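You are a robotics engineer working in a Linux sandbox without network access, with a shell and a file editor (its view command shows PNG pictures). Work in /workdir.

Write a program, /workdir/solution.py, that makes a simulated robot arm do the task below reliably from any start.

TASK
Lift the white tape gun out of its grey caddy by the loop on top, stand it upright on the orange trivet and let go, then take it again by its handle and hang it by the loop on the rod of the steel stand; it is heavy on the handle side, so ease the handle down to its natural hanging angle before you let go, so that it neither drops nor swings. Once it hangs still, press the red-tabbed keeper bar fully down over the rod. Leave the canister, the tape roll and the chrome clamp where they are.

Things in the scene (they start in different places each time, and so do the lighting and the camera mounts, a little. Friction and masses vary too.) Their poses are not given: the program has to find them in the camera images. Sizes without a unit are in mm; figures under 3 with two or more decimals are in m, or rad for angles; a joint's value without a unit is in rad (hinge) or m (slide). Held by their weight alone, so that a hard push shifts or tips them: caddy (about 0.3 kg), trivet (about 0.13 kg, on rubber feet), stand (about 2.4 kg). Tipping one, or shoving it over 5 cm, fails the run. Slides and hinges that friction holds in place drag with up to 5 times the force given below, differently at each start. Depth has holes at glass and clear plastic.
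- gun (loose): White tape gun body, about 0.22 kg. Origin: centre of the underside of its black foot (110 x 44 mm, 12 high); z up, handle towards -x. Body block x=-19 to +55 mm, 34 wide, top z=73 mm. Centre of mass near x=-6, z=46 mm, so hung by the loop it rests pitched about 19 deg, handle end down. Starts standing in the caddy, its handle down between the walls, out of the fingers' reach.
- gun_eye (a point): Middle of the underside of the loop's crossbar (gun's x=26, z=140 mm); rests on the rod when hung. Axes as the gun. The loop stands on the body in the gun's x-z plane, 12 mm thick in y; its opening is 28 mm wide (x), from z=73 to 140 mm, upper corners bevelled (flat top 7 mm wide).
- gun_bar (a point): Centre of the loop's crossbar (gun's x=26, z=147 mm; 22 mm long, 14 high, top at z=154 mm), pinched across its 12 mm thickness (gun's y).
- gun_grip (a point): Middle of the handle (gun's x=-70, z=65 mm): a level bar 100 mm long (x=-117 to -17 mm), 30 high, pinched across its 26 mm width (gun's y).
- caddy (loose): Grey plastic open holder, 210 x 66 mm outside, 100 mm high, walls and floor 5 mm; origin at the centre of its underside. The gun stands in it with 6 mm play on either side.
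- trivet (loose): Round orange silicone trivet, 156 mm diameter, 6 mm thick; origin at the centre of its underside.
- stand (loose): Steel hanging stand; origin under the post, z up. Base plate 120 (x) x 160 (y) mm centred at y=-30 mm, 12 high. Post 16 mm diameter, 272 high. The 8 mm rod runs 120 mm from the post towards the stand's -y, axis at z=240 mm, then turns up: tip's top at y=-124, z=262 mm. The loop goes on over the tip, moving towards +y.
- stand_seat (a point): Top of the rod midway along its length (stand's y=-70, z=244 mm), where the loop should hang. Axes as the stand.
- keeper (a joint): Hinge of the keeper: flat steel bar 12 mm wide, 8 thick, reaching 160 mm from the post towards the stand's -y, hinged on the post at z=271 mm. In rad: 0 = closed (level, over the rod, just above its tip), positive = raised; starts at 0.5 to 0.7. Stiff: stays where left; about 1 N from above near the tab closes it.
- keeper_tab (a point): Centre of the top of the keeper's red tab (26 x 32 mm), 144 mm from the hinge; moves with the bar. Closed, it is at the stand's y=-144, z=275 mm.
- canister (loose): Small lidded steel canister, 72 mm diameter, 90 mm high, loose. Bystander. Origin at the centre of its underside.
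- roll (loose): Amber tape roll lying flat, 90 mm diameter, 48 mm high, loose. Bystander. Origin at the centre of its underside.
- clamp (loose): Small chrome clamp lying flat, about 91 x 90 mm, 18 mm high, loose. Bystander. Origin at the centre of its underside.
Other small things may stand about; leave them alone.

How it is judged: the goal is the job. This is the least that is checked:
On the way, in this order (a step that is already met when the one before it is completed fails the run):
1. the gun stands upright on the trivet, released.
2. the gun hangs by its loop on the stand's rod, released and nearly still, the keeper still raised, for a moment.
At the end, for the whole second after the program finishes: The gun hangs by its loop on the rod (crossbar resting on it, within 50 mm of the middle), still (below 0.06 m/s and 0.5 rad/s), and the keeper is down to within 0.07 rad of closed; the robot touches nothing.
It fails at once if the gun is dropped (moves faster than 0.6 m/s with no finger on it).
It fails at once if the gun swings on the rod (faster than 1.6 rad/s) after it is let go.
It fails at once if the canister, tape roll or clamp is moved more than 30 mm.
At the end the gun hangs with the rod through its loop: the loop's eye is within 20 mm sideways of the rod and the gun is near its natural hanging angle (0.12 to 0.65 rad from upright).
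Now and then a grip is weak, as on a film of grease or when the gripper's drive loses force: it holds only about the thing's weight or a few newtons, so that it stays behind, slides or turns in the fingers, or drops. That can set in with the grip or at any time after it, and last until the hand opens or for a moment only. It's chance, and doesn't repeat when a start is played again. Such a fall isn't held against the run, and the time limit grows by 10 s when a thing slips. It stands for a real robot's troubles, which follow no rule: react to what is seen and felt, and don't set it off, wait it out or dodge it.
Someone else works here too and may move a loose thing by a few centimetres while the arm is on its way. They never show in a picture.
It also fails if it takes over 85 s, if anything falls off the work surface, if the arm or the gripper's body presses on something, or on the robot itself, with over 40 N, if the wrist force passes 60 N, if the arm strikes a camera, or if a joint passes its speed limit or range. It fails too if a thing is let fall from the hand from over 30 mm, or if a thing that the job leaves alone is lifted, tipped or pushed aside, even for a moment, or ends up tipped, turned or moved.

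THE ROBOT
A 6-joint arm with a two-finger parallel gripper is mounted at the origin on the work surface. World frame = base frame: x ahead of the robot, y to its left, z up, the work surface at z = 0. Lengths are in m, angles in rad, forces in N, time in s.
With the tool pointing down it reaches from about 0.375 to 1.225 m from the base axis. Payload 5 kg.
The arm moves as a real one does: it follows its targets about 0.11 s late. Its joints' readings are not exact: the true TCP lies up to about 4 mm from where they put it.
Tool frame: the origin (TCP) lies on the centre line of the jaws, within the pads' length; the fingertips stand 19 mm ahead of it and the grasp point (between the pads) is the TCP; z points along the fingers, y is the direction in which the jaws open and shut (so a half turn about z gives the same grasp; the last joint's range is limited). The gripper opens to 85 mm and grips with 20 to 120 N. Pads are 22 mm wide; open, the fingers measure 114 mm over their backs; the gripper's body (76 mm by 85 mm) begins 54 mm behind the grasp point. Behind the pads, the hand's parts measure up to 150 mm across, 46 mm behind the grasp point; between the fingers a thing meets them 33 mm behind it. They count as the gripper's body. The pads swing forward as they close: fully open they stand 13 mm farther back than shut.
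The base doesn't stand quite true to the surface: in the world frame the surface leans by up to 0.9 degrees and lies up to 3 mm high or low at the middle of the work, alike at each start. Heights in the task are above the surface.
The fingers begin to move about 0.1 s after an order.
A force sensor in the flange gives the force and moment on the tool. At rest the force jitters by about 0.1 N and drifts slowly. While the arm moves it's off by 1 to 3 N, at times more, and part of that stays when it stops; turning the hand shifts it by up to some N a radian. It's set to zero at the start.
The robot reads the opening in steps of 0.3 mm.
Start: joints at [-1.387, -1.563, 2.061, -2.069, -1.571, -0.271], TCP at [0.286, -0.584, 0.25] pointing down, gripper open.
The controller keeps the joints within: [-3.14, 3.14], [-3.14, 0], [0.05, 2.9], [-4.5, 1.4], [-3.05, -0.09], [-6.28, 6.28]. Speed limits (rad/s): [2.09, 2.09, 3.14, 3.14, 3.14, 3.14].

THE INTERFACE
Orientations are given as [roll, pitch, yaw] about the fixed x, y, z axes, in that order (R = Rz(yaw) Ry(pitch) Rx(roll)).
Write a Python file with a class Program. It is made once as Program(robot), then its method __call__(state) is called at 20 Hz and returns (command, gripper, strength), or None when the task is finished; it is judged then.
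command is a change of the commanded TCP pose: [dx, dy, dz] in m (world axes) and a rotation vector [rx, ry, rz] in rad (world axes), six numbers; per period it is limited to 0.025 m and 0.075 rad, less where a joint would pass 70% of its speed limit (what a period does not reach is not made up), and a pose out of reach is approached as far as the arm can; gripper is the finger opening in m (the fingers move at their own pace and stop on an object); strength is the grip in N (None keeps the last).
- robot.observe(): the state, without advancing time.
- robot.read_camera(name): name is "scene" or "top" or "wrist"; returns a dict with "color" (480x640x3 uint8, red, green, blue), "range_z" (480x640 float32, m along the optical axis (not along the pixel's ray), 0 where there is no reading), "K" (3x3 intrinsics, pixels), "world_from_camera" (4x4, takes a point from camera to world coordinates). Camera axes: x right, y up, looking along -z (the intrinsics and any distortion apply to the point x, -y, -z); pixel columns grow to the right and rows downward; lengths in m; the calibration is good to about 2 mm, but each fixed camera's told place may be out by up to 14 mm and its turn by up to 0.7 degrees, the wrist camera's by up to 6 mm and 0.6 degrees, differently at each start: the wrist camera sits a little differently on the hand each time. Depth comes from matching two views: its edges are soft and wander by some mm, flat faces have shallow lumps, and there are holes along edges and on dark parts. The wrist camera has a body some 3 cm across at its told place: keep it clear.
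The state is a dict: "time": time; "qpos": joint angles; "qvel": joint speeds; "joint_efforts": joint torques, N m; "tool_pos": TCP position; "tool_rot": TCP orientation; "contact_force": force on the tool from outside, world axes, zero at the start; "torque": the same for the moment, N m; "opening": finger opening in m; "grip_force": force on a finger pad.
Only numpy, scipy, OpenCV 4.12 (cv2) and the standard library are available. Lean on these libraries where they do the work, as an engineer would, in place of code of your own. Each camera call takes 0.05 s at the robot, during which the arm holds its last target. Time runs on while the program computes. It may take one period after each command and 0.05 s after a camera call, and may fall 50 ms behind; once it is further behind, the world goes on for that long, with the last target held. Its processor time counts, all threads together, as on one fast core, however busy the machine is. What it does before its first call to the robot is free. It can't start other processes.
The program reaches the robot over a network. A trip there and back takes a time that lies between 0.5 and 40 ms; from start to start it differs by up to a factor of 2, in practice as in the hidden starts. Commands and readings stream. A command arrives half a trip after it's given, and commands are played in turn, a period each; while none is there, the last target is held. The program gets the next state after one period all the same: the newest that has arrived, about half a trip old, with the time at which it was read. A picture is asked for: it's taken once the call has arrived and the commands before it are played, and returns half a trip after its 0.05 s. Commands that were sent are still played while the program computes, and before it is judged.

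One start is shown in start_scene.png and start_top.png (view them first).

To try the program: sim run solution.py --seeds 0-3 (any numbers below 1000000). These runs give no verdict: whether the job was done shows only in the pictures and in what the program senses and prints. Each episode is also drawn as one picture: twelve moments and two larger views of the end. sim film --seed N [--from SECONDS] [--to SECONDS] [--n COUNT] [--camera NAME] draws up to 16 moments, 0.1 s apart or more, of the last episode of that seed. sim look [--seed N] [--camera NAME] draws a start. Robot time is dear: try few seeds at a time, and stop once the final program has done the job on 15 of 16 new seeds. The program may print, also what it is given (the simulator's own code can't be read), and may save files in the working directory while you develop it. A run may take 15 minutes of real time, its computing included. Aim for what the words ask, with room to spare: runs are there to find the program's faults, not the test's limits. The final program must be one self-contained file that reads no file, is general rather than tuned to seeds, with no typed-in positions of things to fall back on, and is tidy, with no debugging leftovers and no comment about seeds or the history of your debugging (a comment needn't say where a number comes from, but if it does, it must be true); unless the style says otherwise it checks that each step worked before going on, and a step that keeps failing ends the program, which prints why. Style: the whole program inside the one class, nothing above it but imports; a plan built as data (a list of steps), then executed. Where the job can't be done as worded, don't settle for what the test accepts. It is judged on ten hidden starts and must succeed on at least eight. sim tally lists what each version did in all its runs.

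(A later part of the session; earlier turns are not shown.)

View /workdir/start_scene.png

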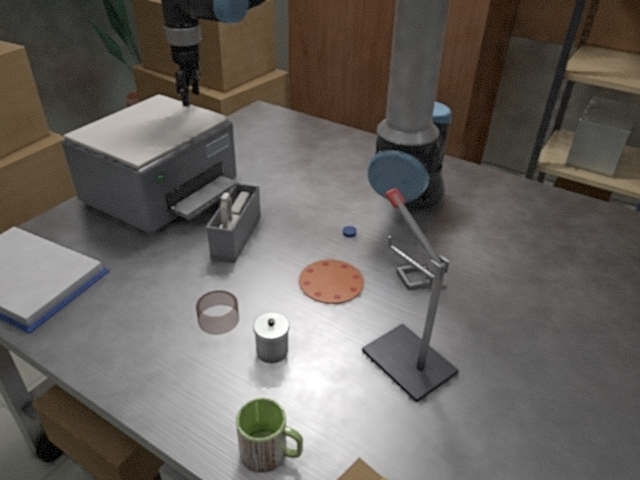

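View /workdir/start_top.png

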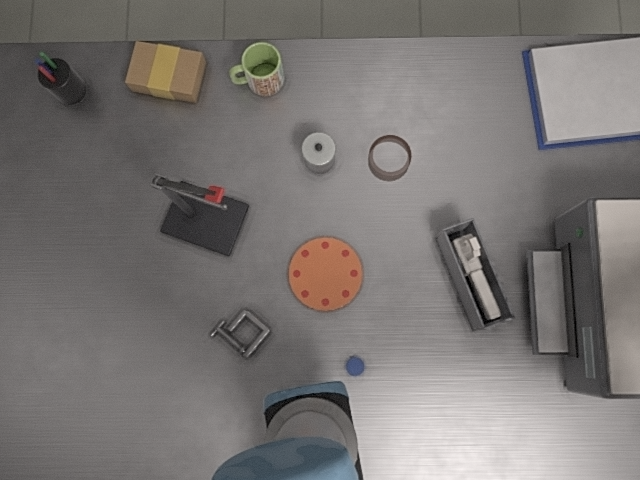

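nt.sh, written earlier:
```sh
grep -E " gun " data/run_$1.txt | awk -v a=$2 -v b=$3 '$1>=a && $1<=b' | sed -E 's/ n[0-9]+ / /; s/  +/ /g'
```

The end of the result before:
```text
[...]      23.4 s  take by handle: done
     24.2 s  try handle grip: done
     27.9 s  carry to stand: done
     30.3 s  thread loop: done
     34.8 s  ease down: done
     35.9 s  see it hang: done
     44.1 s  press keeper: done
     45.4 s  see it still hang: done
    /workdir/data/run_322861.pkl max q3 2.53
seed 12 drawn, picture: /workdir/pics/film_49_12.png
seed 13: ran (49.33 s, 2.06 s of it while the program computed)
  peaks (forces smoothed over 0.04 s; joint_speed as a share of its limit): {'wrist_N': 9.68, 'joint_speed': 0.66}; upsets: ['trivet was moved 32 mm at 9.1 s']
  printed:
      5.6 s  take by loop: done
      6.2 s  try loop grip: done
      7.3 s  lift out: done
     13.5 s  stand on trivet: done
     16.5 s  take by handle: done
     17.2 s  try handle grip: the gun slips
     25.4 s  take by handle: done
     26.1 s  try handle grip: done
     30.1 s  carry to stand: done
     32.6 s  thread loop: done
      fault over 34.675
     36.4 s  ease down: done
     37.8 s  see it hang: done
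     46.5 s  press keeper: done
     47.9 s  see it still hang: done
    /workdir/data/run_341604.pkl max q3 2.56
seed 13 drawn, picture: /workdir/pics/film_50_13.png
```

```bash
cd /workdir; sh nt.sh 341604 16 18; sh nt.sh 341604 31 37; sim run solution.py --seeds 100-107 > f1.txt; grep -vE ": done" f1.txt | grep -v printed; grep -c "still hang: done" f1.txt
```

```text
16.49 #13 gun m1.00 t0.00 [513.5 6.1 5. ] [0.004 0.005 0.521] hand [-70.1 -0. 65.2] p0.003 op24.8 f98 eye [-177.1 -212.9 137.6] [0.014 0.013 0.28 ]
17.23 #14 gun m1.00 t0.00 [507.6 3.2 17.6] [0.004 0.09 0.521] hand [-69.9 -0. 66.6] p-0.082 op24.8 f99 eye [-172.3 -211.3 147.2] [0.015 0.098 0.281]
17.23 #14 gun m1.00 t0.00 [507.6 3.2 17.6] [0.004 0.09 0.521] hand [-69.9 -0. 66.6] p-0.082 op24.8 f99 eye [-172.3 -211.3 147.2] [0.015 0.098 0.281]
17.54 #15 gun m1.00 t0.00 [507.5 3.2 17.6] [0.005 0.091 0.521] hand [-69.8 0. 66.6] p-0.082 op24.8 f99 eye [-172.4 -211.3 147.1] [0.015 0.099 0.281]
31.32 #25 gun m1.00 t0.00 [610.8 149.7 121.1] [0.002 0.331 0.224] hand [-65.4 -0. 70.2] p-0.323 op26.1 f1 eye [ 11.6 -98.3 242.6] [0. 0.322 0.006]
31.32 #25 gun m1.00 t0.00 [610.8 149.7 121.1] [0.002 0.331 0.224] hand [-65.4 -0. 70.2] p-0.323 op26.1 f1 eye [ 11.6 -98.3 242.6] [0. 0.322 0.006]
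32.56 #26 gun m1.00 t0.00 [604.7 177.3 121.2] [0.002 0.332 0.224] hand [-65.4 -0. 70.1] p-0.324 op26.1 f1 eye [ 11.8 -70. 242.7] [0.001 0.324 0.002]
34.76 #27 gun m1.00 t0.00 [681.5 194.7 99.2] [ 0.002 -0.335 0.221] hand [-65.4 -0. 70.3] p-0.065 op26.1 f2 eye [ -0. -69.9 239.5] [-0.002 -0.344 -0.005]
34.76 #27 gun m1.00 t0.00 [681.5 194.7 99.2] [ 0.002 -0.335 0.221] hand [-65.4 -0. 70.3] p-0.065 op26.1 f2 eye [ -0. -69.9 239.5] [-0.002 -0.344 -0.005]
36.65 #28 gun m1.00 t0.00 [683.5 195.9 99.6] [ 0.003 -0.361 0.225] hand [-67.2 -0.1 112.4] p-0.039 op65.0 f0 eye [ -1.5 -69.5 239.3] [-0.001 -0.371 -0. ]
36.77 #29 gun m1.00 t0.00 [683. 196.2 99.5] [ 0.013 -0.358 0.224] hand [-67.1 0.4 112.1] p-0.042 op65.0 f0 eye [ -1.5 -70.4 239.3] [ 0.009 -0.368 -0.002]
36.90 #30 gun m0.99 t0.00 [682.2 195.8 99.4] [ 0.004 -0.351 0.226] hand [-67. -0.1 111.4] p-0.049 op65.0 f0 eye [ -1.4 -69.5 239.4] [ 0.001 -0.361 0. ]
seed 100: ran (39.92 s, 0.76 s of it while the program computed)
  peaks (forces smoothed over 0.04 s; joint_speed as a share of its limit): {'wrist_N': 10.74, 'joint_speed': 0.66}
seed 101: ran (46.64 s, 1.12 s of it while the program computed)
  peaks (forces smoothed over 0.04 s; joint_speed as a share of its limit): {'wrist_N': 11.63, 'joint_speed': 0.63}
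      5.9 s  try loop grip: the gun slips
seed 102: ran (53.43 s, 1.14 s of it while the program computed)
  peaks (forces smoothed over 0.04 s; joint_speed as a share of its limit): {'wrist_N': 8.78, 'joint_speed': 0.63}; upsets: ['trivet was moved 26 mm at 9.1 s']
     20.7 s  carry to stand: the gun has turned in the fingers
seed 103: ran (38.61 s, 0.92 s of it while the program computed)
  peaks (forces smoothed over 0.04 s; joint_speed as a share of its limit): {'wrist_N': 10.48, 'joint_speed': 0.65}; upsets: ['trivet was moved 18 mm at 8.9 s']
seed 104: ran (51.72 s, 1.1 s of it while the program computed)
  peaks (forces smoothed over 0.04 s; joint_speed as a share of its limit): {'wrist_N': 9.6, 'joint_speed': 0.64}
     19.2 s  carry to stand: the gun has turned in the fingers
seed 105: ran (39.61 s, 1.04 s of it while the program computed)
  peaks (forces smoothed over 0.04 s; joint_speed as a share of its limit): {'wrist_N': 11.65, 'joint_speed': 0.65}; upsets: ['trivet was moved 29 mm at 9.0 s']
seed 106: ran (40.69 s, 1.06 s of it while the program computed)
  peaks (forces smoothed over 0.04 s; joint_speed as a share of its limit): {'wrist_N': 8.8, 'joint_speed': 0.64}
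seed 107: ran (39.23 s, 0.92 s of it while the program computed)
  peaks (forces smoothed over 0.04 s; joint_speed as a share of its limit): {'wrist_N': 10.41, 'joint_speed': 0.65}
seed 100 drawn, picture: /workdir/pics/film_58_100.png
seed 101 drawn, picture: /workdir/pics/film_58_101.png
seed 102 drawn, picture: /workdir/pics/film_58_102.png
seed 103 drawn, picture: /workdir/pics/film_58_103.png
seed 104 drawn, picture: /workdir/pics/film_58_104.png
seed 105 drawn, picture: /workdir/pics/film_58_105.png
seed 106 drawn, picture: /workdir/pics/film_58_106.png
seed 107 drawn, picture: /workdir/pics/film_58_107.png
8 run
8
```

```bash
cd /workdir; sim run solution.py --seeds 108-115 > f2.txt; grep -vE ": done" f2.txt | grep -v printed; grep -c "still hang: done" f2.txt; python3 -c "
import cv2,numpy as np,glob
im=[cv2.resize(cv2.imread(glob.glob(f'pics/film_*_{s}.png')[0])[675:,:600],(480,360)) for s in range(100,116)]
cv2.imwrite('m.png',np.vstack([np.hstack(im[i:i+4]) for i in range(0,16,4)]))"
```

View /workdir/m.png

```text
seed 108: ran (39.18 s, 0.66 s of it while the program computed)
  peaks (forces smoothed over 0.04 s; joint_speed as a share of its limit): {'wrist_N': 11.03, 'joint_speed': 0.62}; upsets: ['trivet was moved 27 mm at 9.1 s']
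seed 109: ran (38.72 s, 0.76 s of it while the program computed)
  peaks (forces smoothed over 0.04 s; joint_speed as a share of its limit): {'wrist_N': 10.57, 'joint_speed': 0.65}
seed 110: ran (39.02 s, 0.86 s of it while the program computed)
  peaks (forces smoothed over 0.04 s; joint_speed as a share of its limit): {'wrist_N': 9.91, 'joint_speed': 0.66}
seed 111: ran (45.77 s, 1.03 s of it while the program computed)
  peaks (forces smoothed over 0.04 s; joint_speed as a share of its limit): {'wrist_N': 11.55, 'joint_speed': 0.66}
     16.3 s  try handle grip: the gun slips
seed 112: ran (39.88 s, 1.0 s of it while the program computed)
  peaks (forces smoothed over 0.04 s; joint_speed as a share of its limit): {'wrist_N': 10.43, 'joint_speed': 0.62}
seed 113: ran (39.18 s, 0.49 s of it while the program computed)
  peaks (forces smoothed over 0.04 s; joint_speed as a share of its limit): {'wrist_N': 12.11, 'joint_speed': 0.65}
seed 114: ran (38.78 s, 0.61 s of it while the program computed)
  peaks (forces smoothed over 0.04 s; joint_speed as a share of its limit): {'wrist_N': 11.05, 'joint_speed': 0.65}
seed 115: ran (37.93 s, 1.01 s of it while the program computed)
  peaks (forces smoothed over 0.04 s; joint_speed as a share of its limit): {'wrist_N': 10.59, 'joint_speed': 0.66}
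seed 108 drawn, picture: /workdir/pics/film_66_108.png
seed 109 drawn, picture: /workdir/pics/film_66_109.png
seed 110 drawn, picture: /workdir/pics/film_66_110.png
seed 111 drawn, picture: /workdir/pics/film_66_111.png
seed 112 drawn, picture: /workdir/pics/film_66_112.png
seed 113 drawn, picture: /workdir/pics/film_66_113.png
seed 114 drawn, picture: /workdir/pics/film_66_114.png
seed 115 drawn, picture: /workdir/pics/film_66_115.png
8 run
8
```

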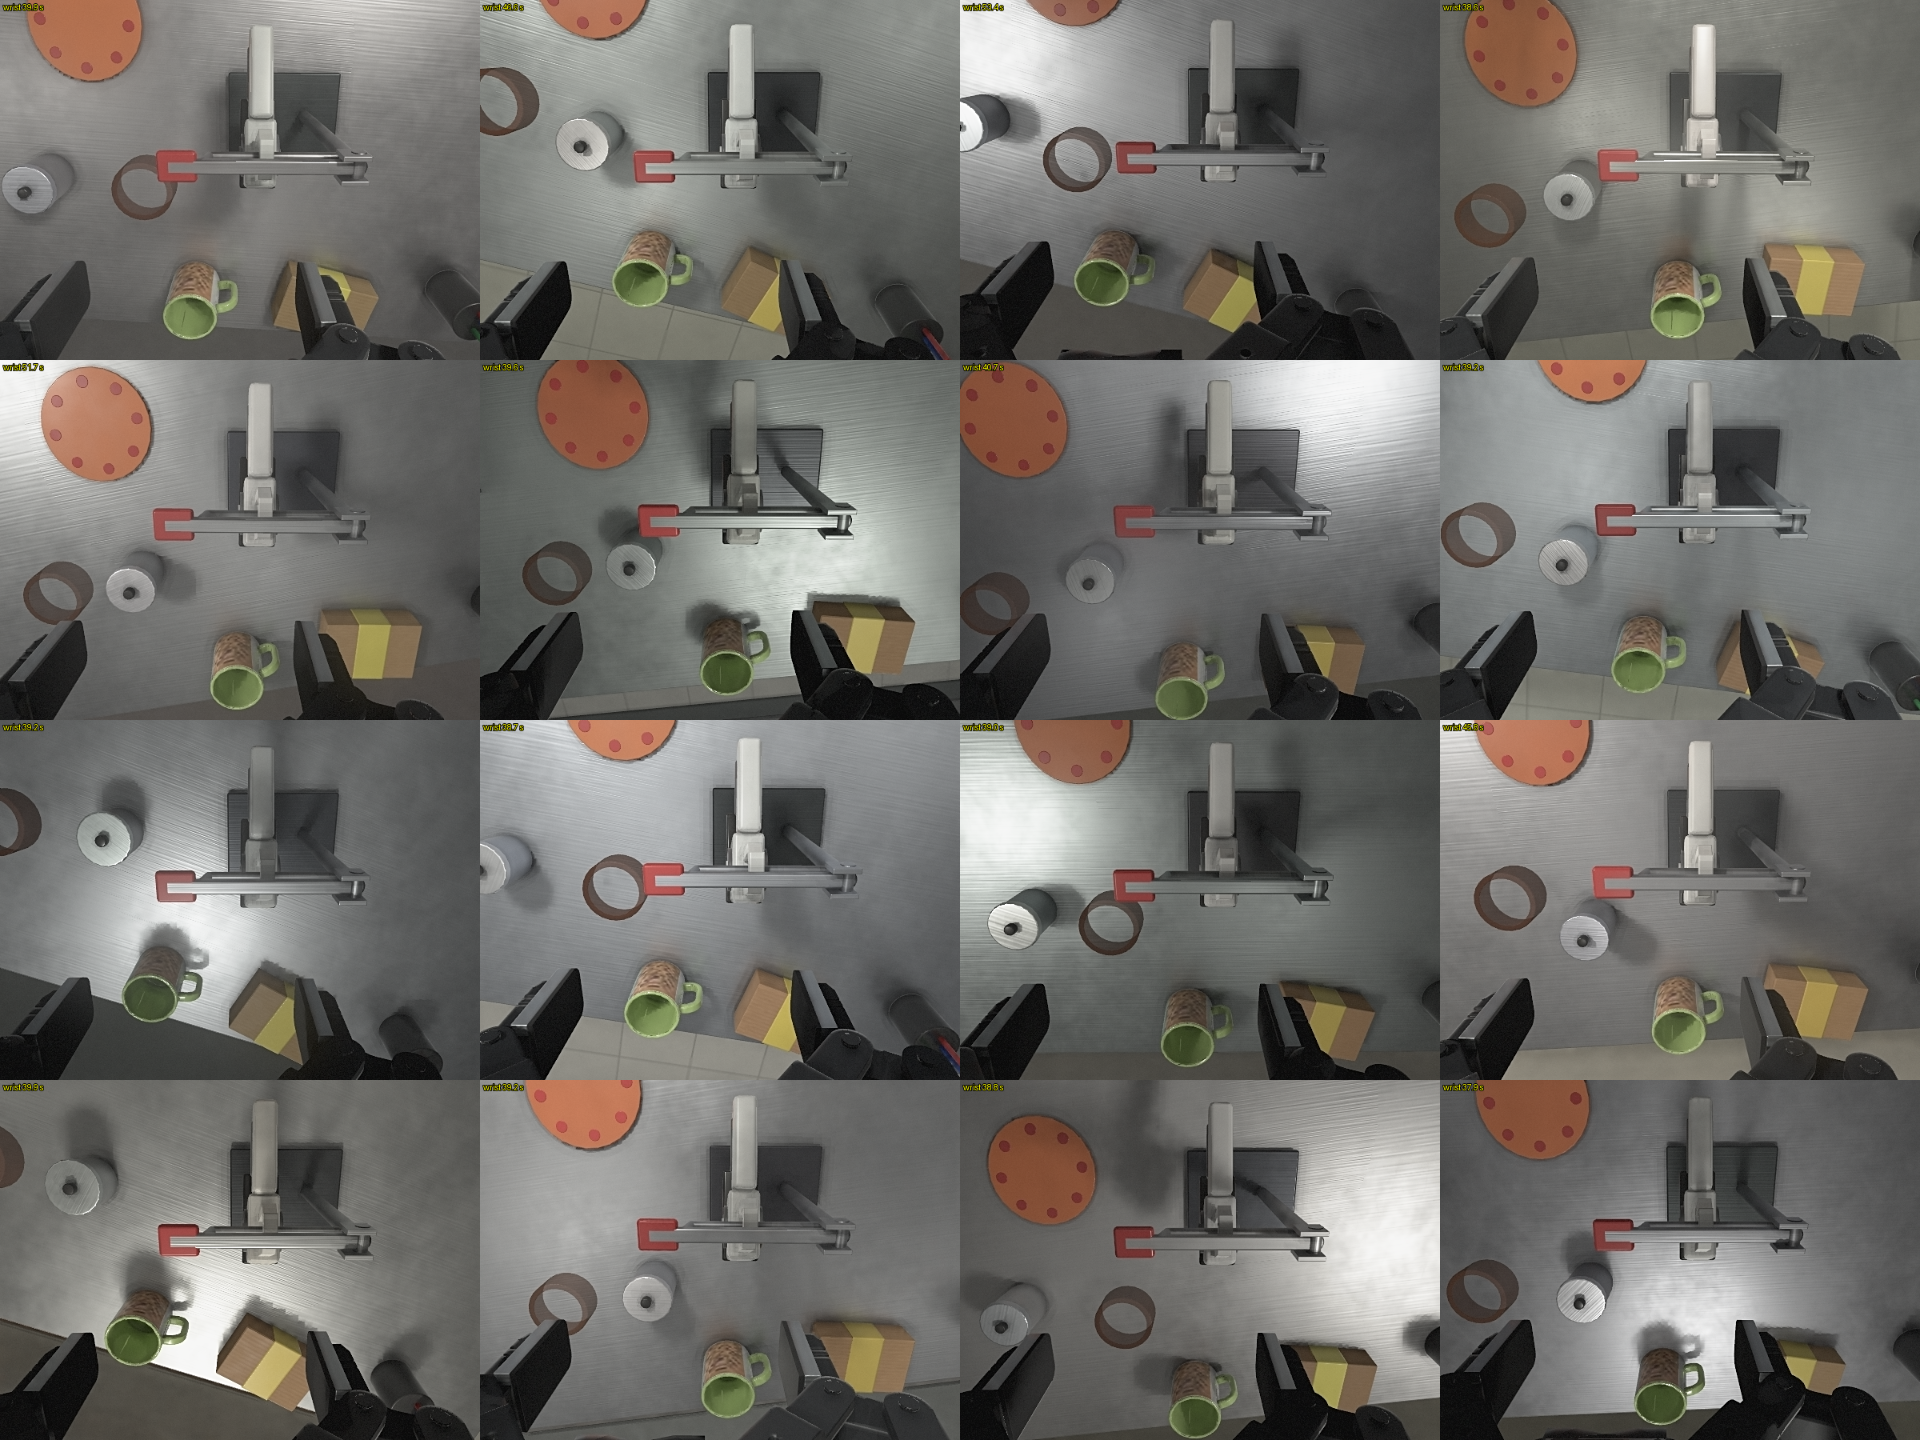

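```bash
cd /workdir; sim film --seed 102 --from 17 --to 32 --n 12; sim film --seed 104 --from 17 --to 32 --n 12; python3 -c "
import cv2,numpy as np,glob,os
im=[cv2.imread(max(glob.glob(f'pics/part_*_{s}.png'),key=os.path.getmtime)) for s in (102,104)]
cv2.imwrite('m.png',np.vstack(im))"; sim tally | tail -8; grep -nE "seed|open\(|pickle|debug" solution.py; awk 'length>120' solution.py; grep -nE "^[a-z]" solution.py; grep -h "stand on trivet\|lift out" f1.txt f2.txt | awk '{printf "%s%s",$1,(NR%2?" ":" | ")}'
```

View /workdir/m.png

```text
picture: /workdir/pics/part_2_102.png
picture: /workdir/pics/part_3_104.png
version 16, dev_10.py: 1 runs, on seeds 10; peak wrist force 6 N, highest fall 17 mm, largest shift of a thing to be left alone 0 mm
version 17, dev_8.py: 1 runs, on seeds 8; peak wrist force 32 N, highest fall 100 mm, largest shift of a thing to be left alone 40 mm
version 18, dev_9.py: 1 runs, on seeds 9; peak wrist force 11 N, highest fall 1 mm, largest shift of a thing to be left alone 0 mm
version 19, dev_5.py: 1 runs, on seeds 5; peak wrist force 9 N, highest fall 1 mm, largest shift of a thing to be left alone 0 mm
version 20, dev.py: 1 runs, on seeds 11; peak wrist force 12 N, highest fall 0 mm, largest shift of a thing to be left alone 0 mm
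version 21, dev_12.py: 1 runs, on seeds 12; peak wrist force 9 N, highest fall 16 mm, largest shift of a thing to be left alone 5 mm
version 22, dev_13.py: 1 runs, on seeds 13; peak wrist force 10 N, highest fall 0 mm, largest shift of a thing to be left alone 0 mm
version 23, solution.py as it stands: 16 runs, on seeds 100-115; peak wrist force 12 N, highest fall 0 mm, largest shift of a thing to be left alone 8 mm
1:from collections import Counter, deque
2:from types import SimpleNamespace
4:import cv2
5:import numpy as np
6:from scipy import ndimage
7:from scipy.optimize import least_squares
8:from scipy.spatial.transform import Rotation
11:class Program:
7.4 13.2 | 15.4 20.9 | 7.2 13.1 | 6.7 12.8 | 7.3 13.2 | 7.1 12.9 | 7.3 13.2 | 6.9 12.8 | 7.2 13.0 | 7.2 12.8 | 7.1 12.9 | 7.0 12.6 | 7.5 13.3 | 6.9 12.9 | 7.0 12.8 | 6.9 12.5 |
```

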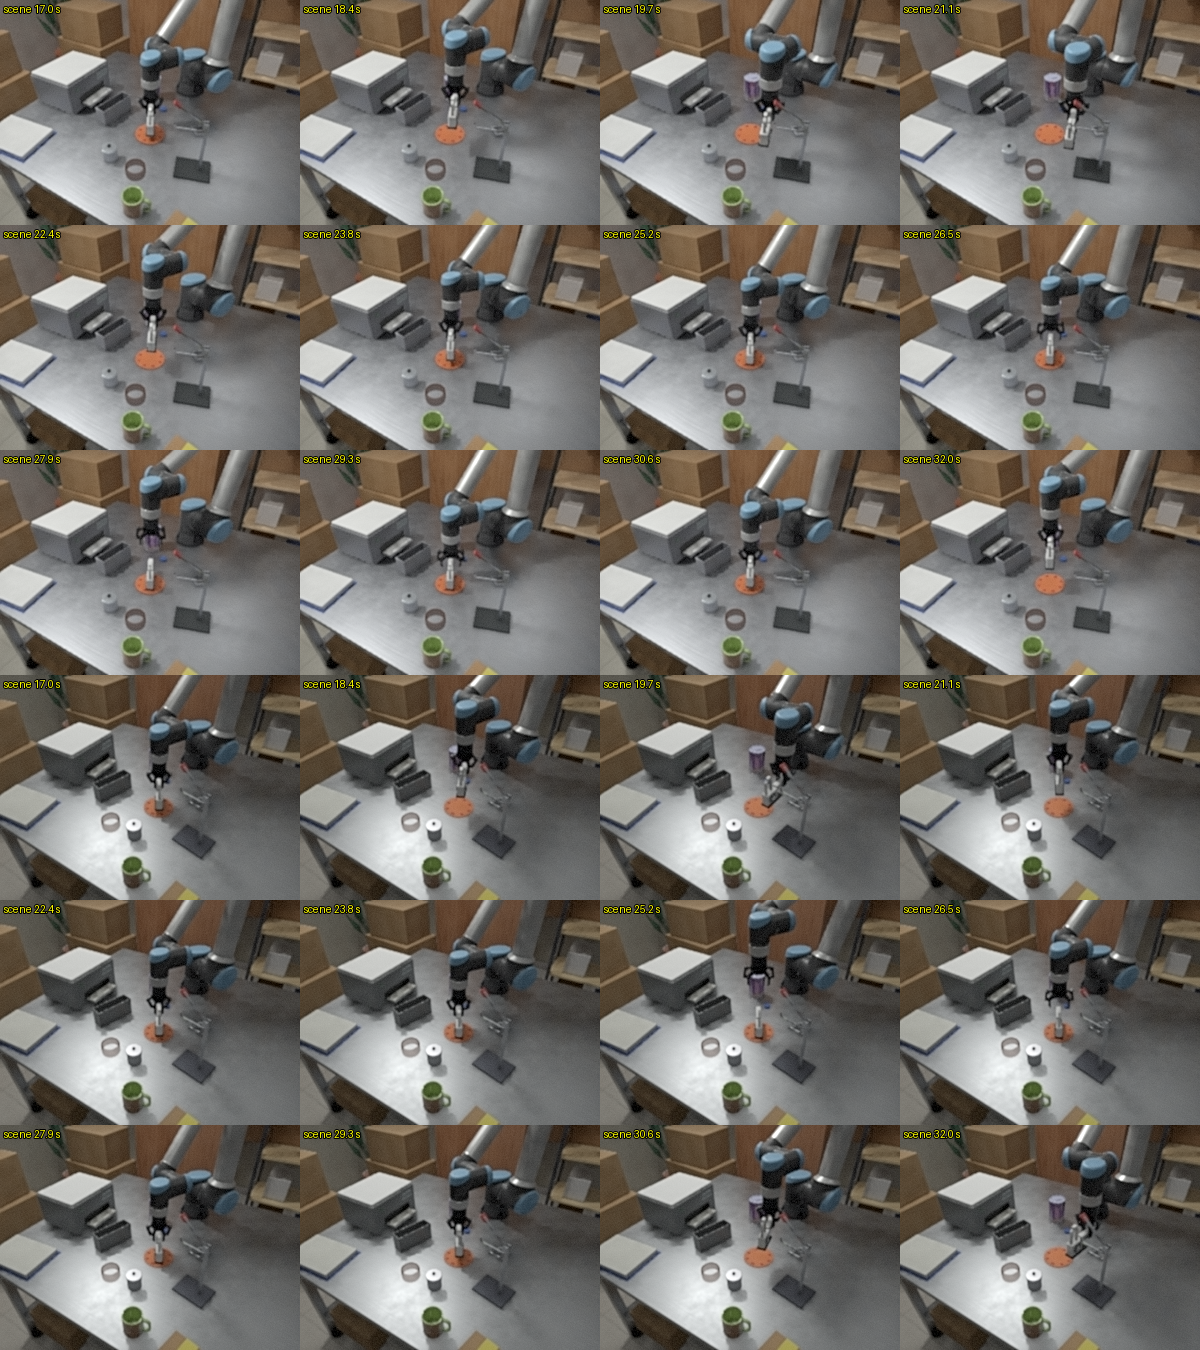

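```bash
cd /workdir; sim tally | cut -c1-190; grep -A9 "seed 101: ran" f1.txt; sim film --seed 101 --from 4.5 --to 16 --n 16; sim film --seed 101 --from 5 --to 10 --n 16 --camera wrist; for s in $(seq 100 115); do sim look --seed $s --camera top; done | tr '\n' ' '
```

```text
versions 1-11: 39 runs
version 12, dev_6.py: 1 runs, on seeds 6; peak wrist force 10 N, highest fall 0 mm, largest shift of a thing to be left alone 0 mm
version 13, dev_7.py: 1 runs, on seeds 7; peak wrist force 11 N, highest fall 69 mm, largest shift of a thing to be left alone 11 mm
version 14, dev_8.py: 1 runs, on seeds 8; peak wrist force 4 N, highest fall 100 mm, largest shift of a thing to be left alone 0 mm
version 15, dev_9.py: 1 runs, on seeds 9; peak wrist force 6 N, highest fall 1 mm, largest shift of a thing to be left alone 0 mm
version 16, dev_10.py: 1 runs, on seeds 10; peak wrist force 6 N, highest fall 17 mm, largest shift of a thing to be left alone 0 mm
version 17, dev_8.py: 1 runs, on seeds 8; peak wrist force 32 N, highest fall 100 mm, largest shift of a thing to be left alone 40 mm
version 18, dev_9.py: 1 runs, on seeds 9; peak wrist force 11 N, highest fall 1 mm, largest shift of a thing to be left alone 0 mm
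version 19, dev_5.py: 1 runs, on seeds 5; peak wrist force 9 N, highest fall 1 mm, largest shift of a thing to be left alone 0 mm
version 20, dev.py: 1 runs, on seeds 11; peak wrist force 12 N, highest fall 0 mm, largest shift of a thing to be left alone 0 mm
version 21, dev_12.py: 1 runs, on seeds 12; peak wrist force 9 N, highest fall 16 mm, largest shift of a thing to be left alone 5 mm
version 22, dev_13.py: 1 runs, on seeds 13; peak wrist force 10 N, highest fall 0 mm, largest shift of a thing to be left alone 0 mm
version 23, solution.py as it stands: 16 runs, on seeds 100-115; peak wrist force 12 N, highest fall 0 mm, largest shift of a thing to be left alone 8 mm
seed 101: ran (46.64 s, 1.12 s of it while the program computed)
  peaks (forces smoothed over 0.04 s; joint_speed as a share of its limit): {'wrist_N': 11.63, 'joint_speed': 0.63}
  printed:
      0.1 s  calibrate: done
      0.2 s  survey: done
      2.8 s  look into caddy: done
      5.2 s  take by loop: done
      5.9 s  try loop grip: the gun slips
     13.7 s  take by loop: done
     14.4 s  try loop grip: done
picture: /workdir/pics/part_4_101.png
picture: /workdir/pics/part_5_101.png
picture: /workdir/pics/look_8.png picture: /workdir/pics/look_9.png picture: /workdir/pics/look_10.png picture: /workdir/pics/look_11.png picture: /workdir/pics/look_12.png picture: /workdir/pics/look_13.png picture: /workdir/pics/look_14.png picture: /workdir/pics/look_15.png picture: /workdir/pics/look_16.png picture: /workdir/pics/look_17.png picture: /workdir/pics/look_18.png picture: /workdir/pics/look_19.png picture: /workdir/pics/look_20.png picture: /workdir/pics/look_21.png picture: /workdir/pics/look_22.png picture: /workdir/pics/look_23.png
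```

```bash
cd /workdir; python3 -c "
import cv2,numpy as np,glob
o=[]
for i,s in enumerate(range(100,116)):
    a=cv2.resize(cv2.imread(f'pics/look_{8+i}.png'),(600,450),interpolation=cv2.INTER_AREA);b=cv2.imread(glob.glob(f'pics/film_*_{s}.png')[0])[675:,600:]
    a,b=[cv2.cvtColor(x,cv2.COLOR_BGR2GRAY) for x in (a,b)]
    im=cv2.resize(np.dstack([a,a,b])[90:400,140:540],(480,372));cv2.putText(im,str(s),(5,20),0,.7,(0,255,255),2);o.append(im)
cv2.imwrite('m.png',np.vstack([np.hstack(o[i:i+4]) for i in range(0,16,4)]))"
```

View /workdir/m.png

View /workdir/pics/part_5_101.png

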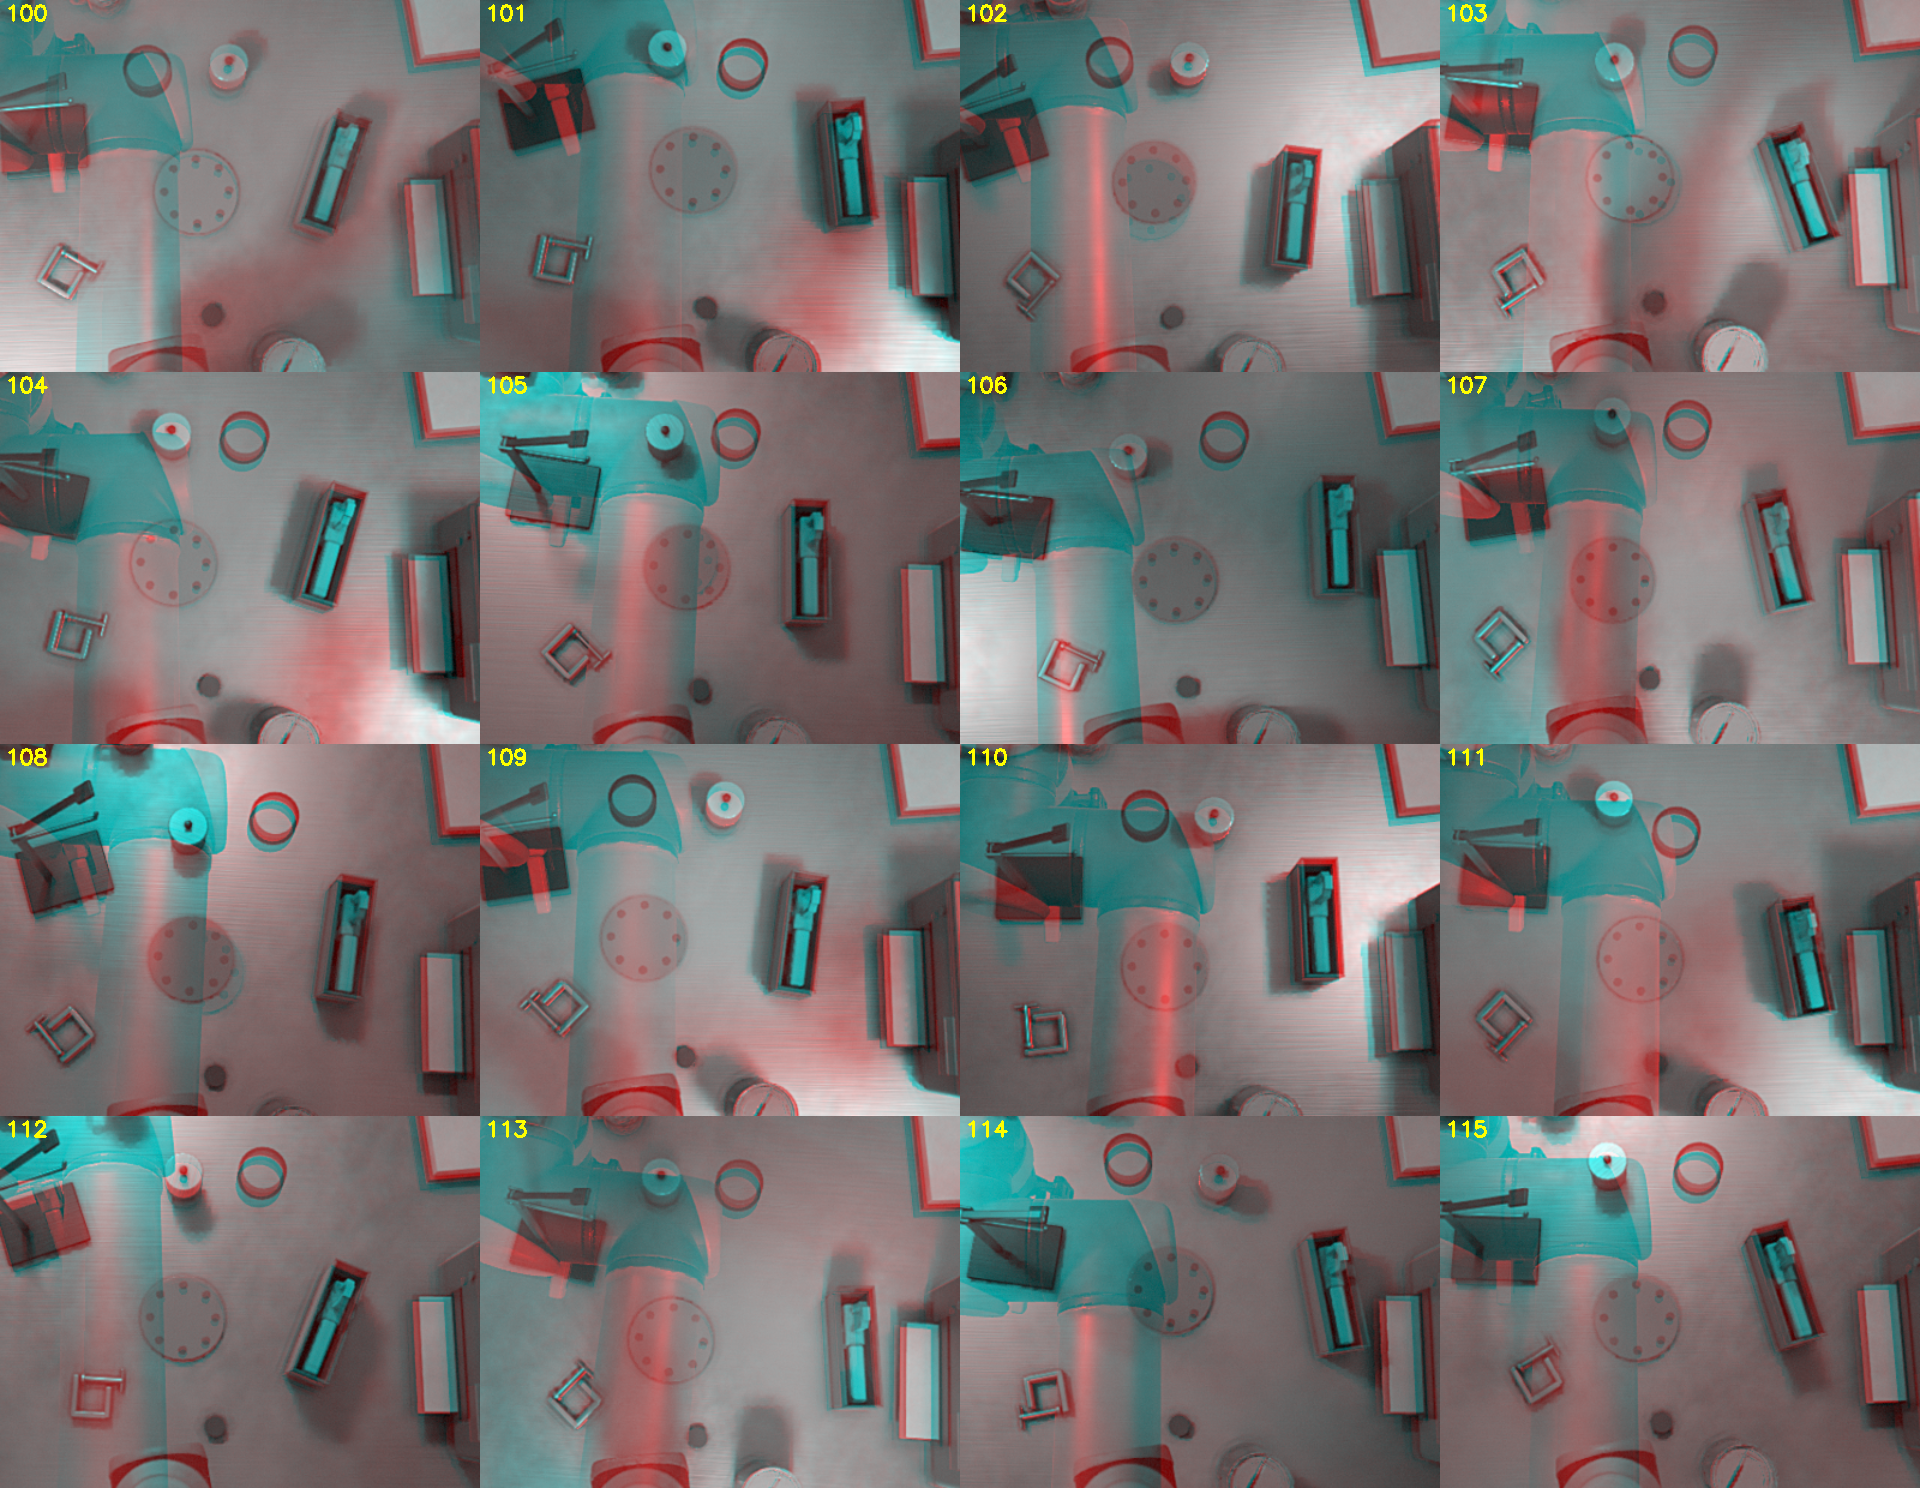

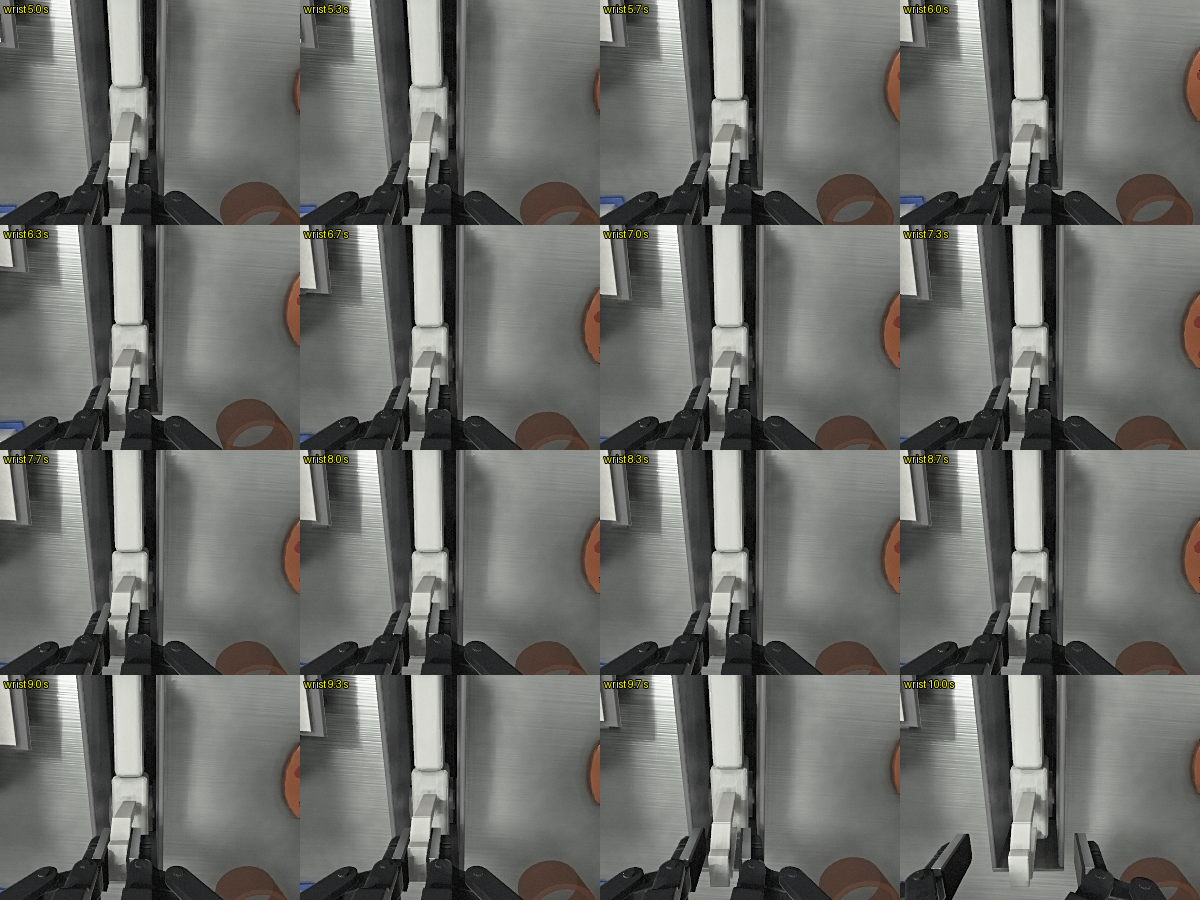

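```bash
cd /workdir; python3 -c "
import cv2,numpy as np,glob
o=[]
for s in range(100,116):
    f=cv2.imread(glob.glob(f'pics/film_*_{s}.png')[0]);a,b=f[:225,:300],f[450:675,900:]
    a,b=[cv2.cvtColor(x,cv2.COLOR_BGR2GRAY) for x in (a,b)]
    im=cv2.resize(np.dstack([a,a,b])[70:205,70:240],(500,397),interpolation=cv2.INTER_CUBIC);im=cv2.convertScaleAbs(im,alpha=1.5);cv2.putText(im,str(s),(5,20),0,.7,(0,255,255),2);o.append(im)
cv2.imwrite('m.png',np.vstack([np.hstack(o[i:i+4]) for i in range(0,16,4)]))"
```

View /workdir/m.png

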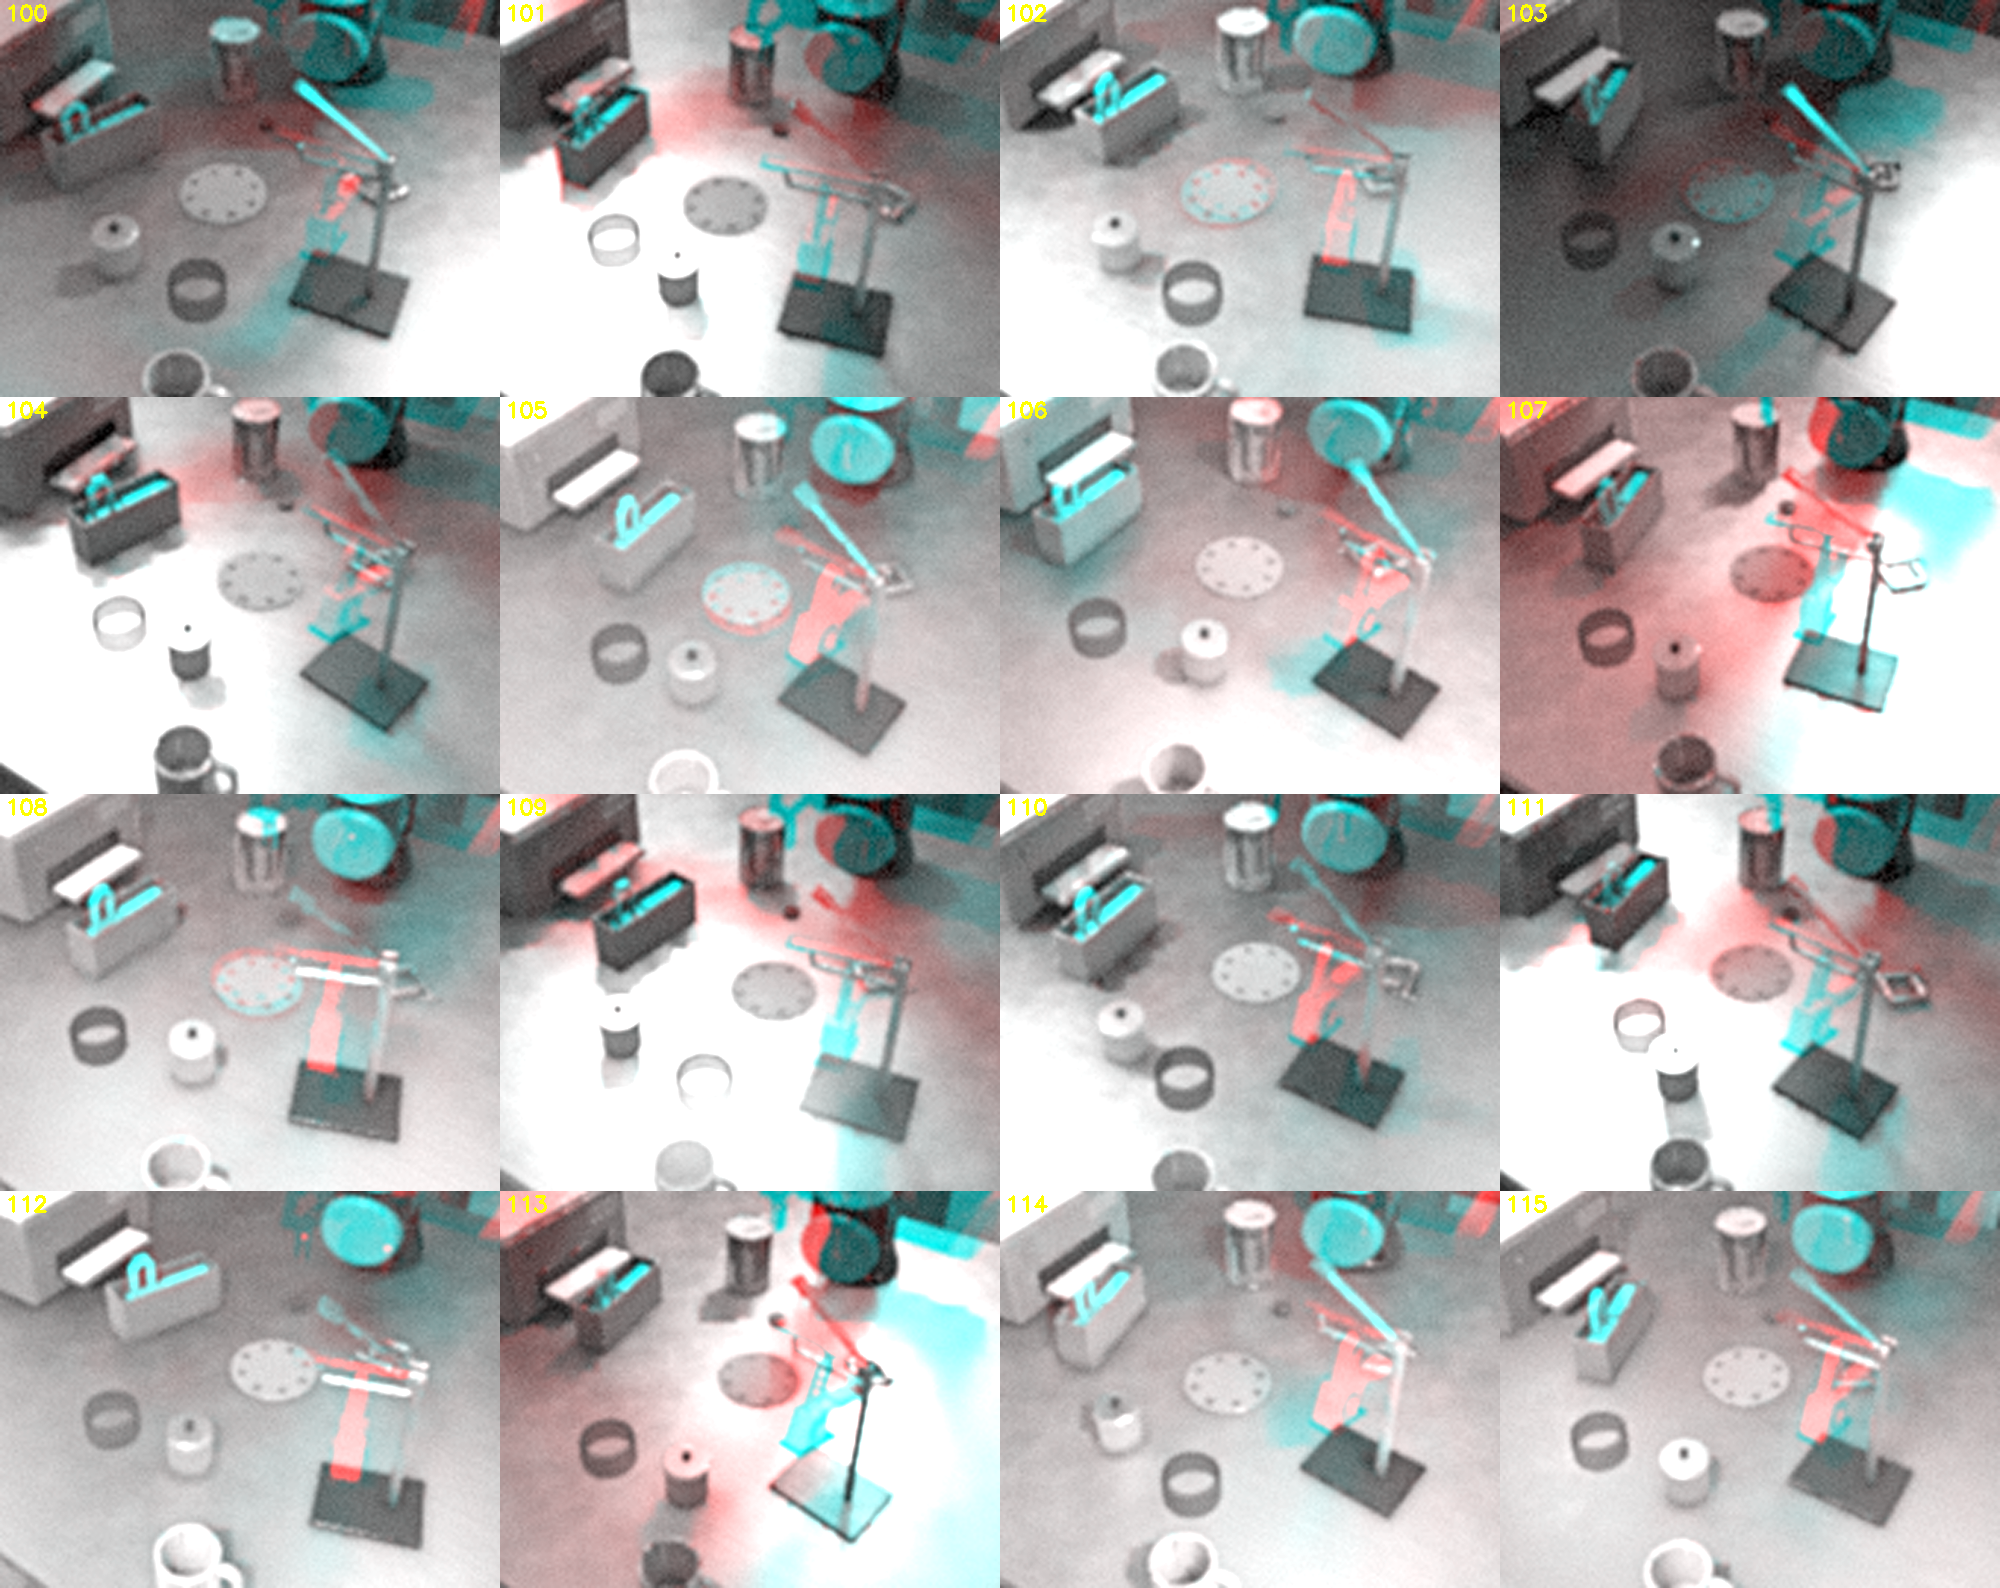

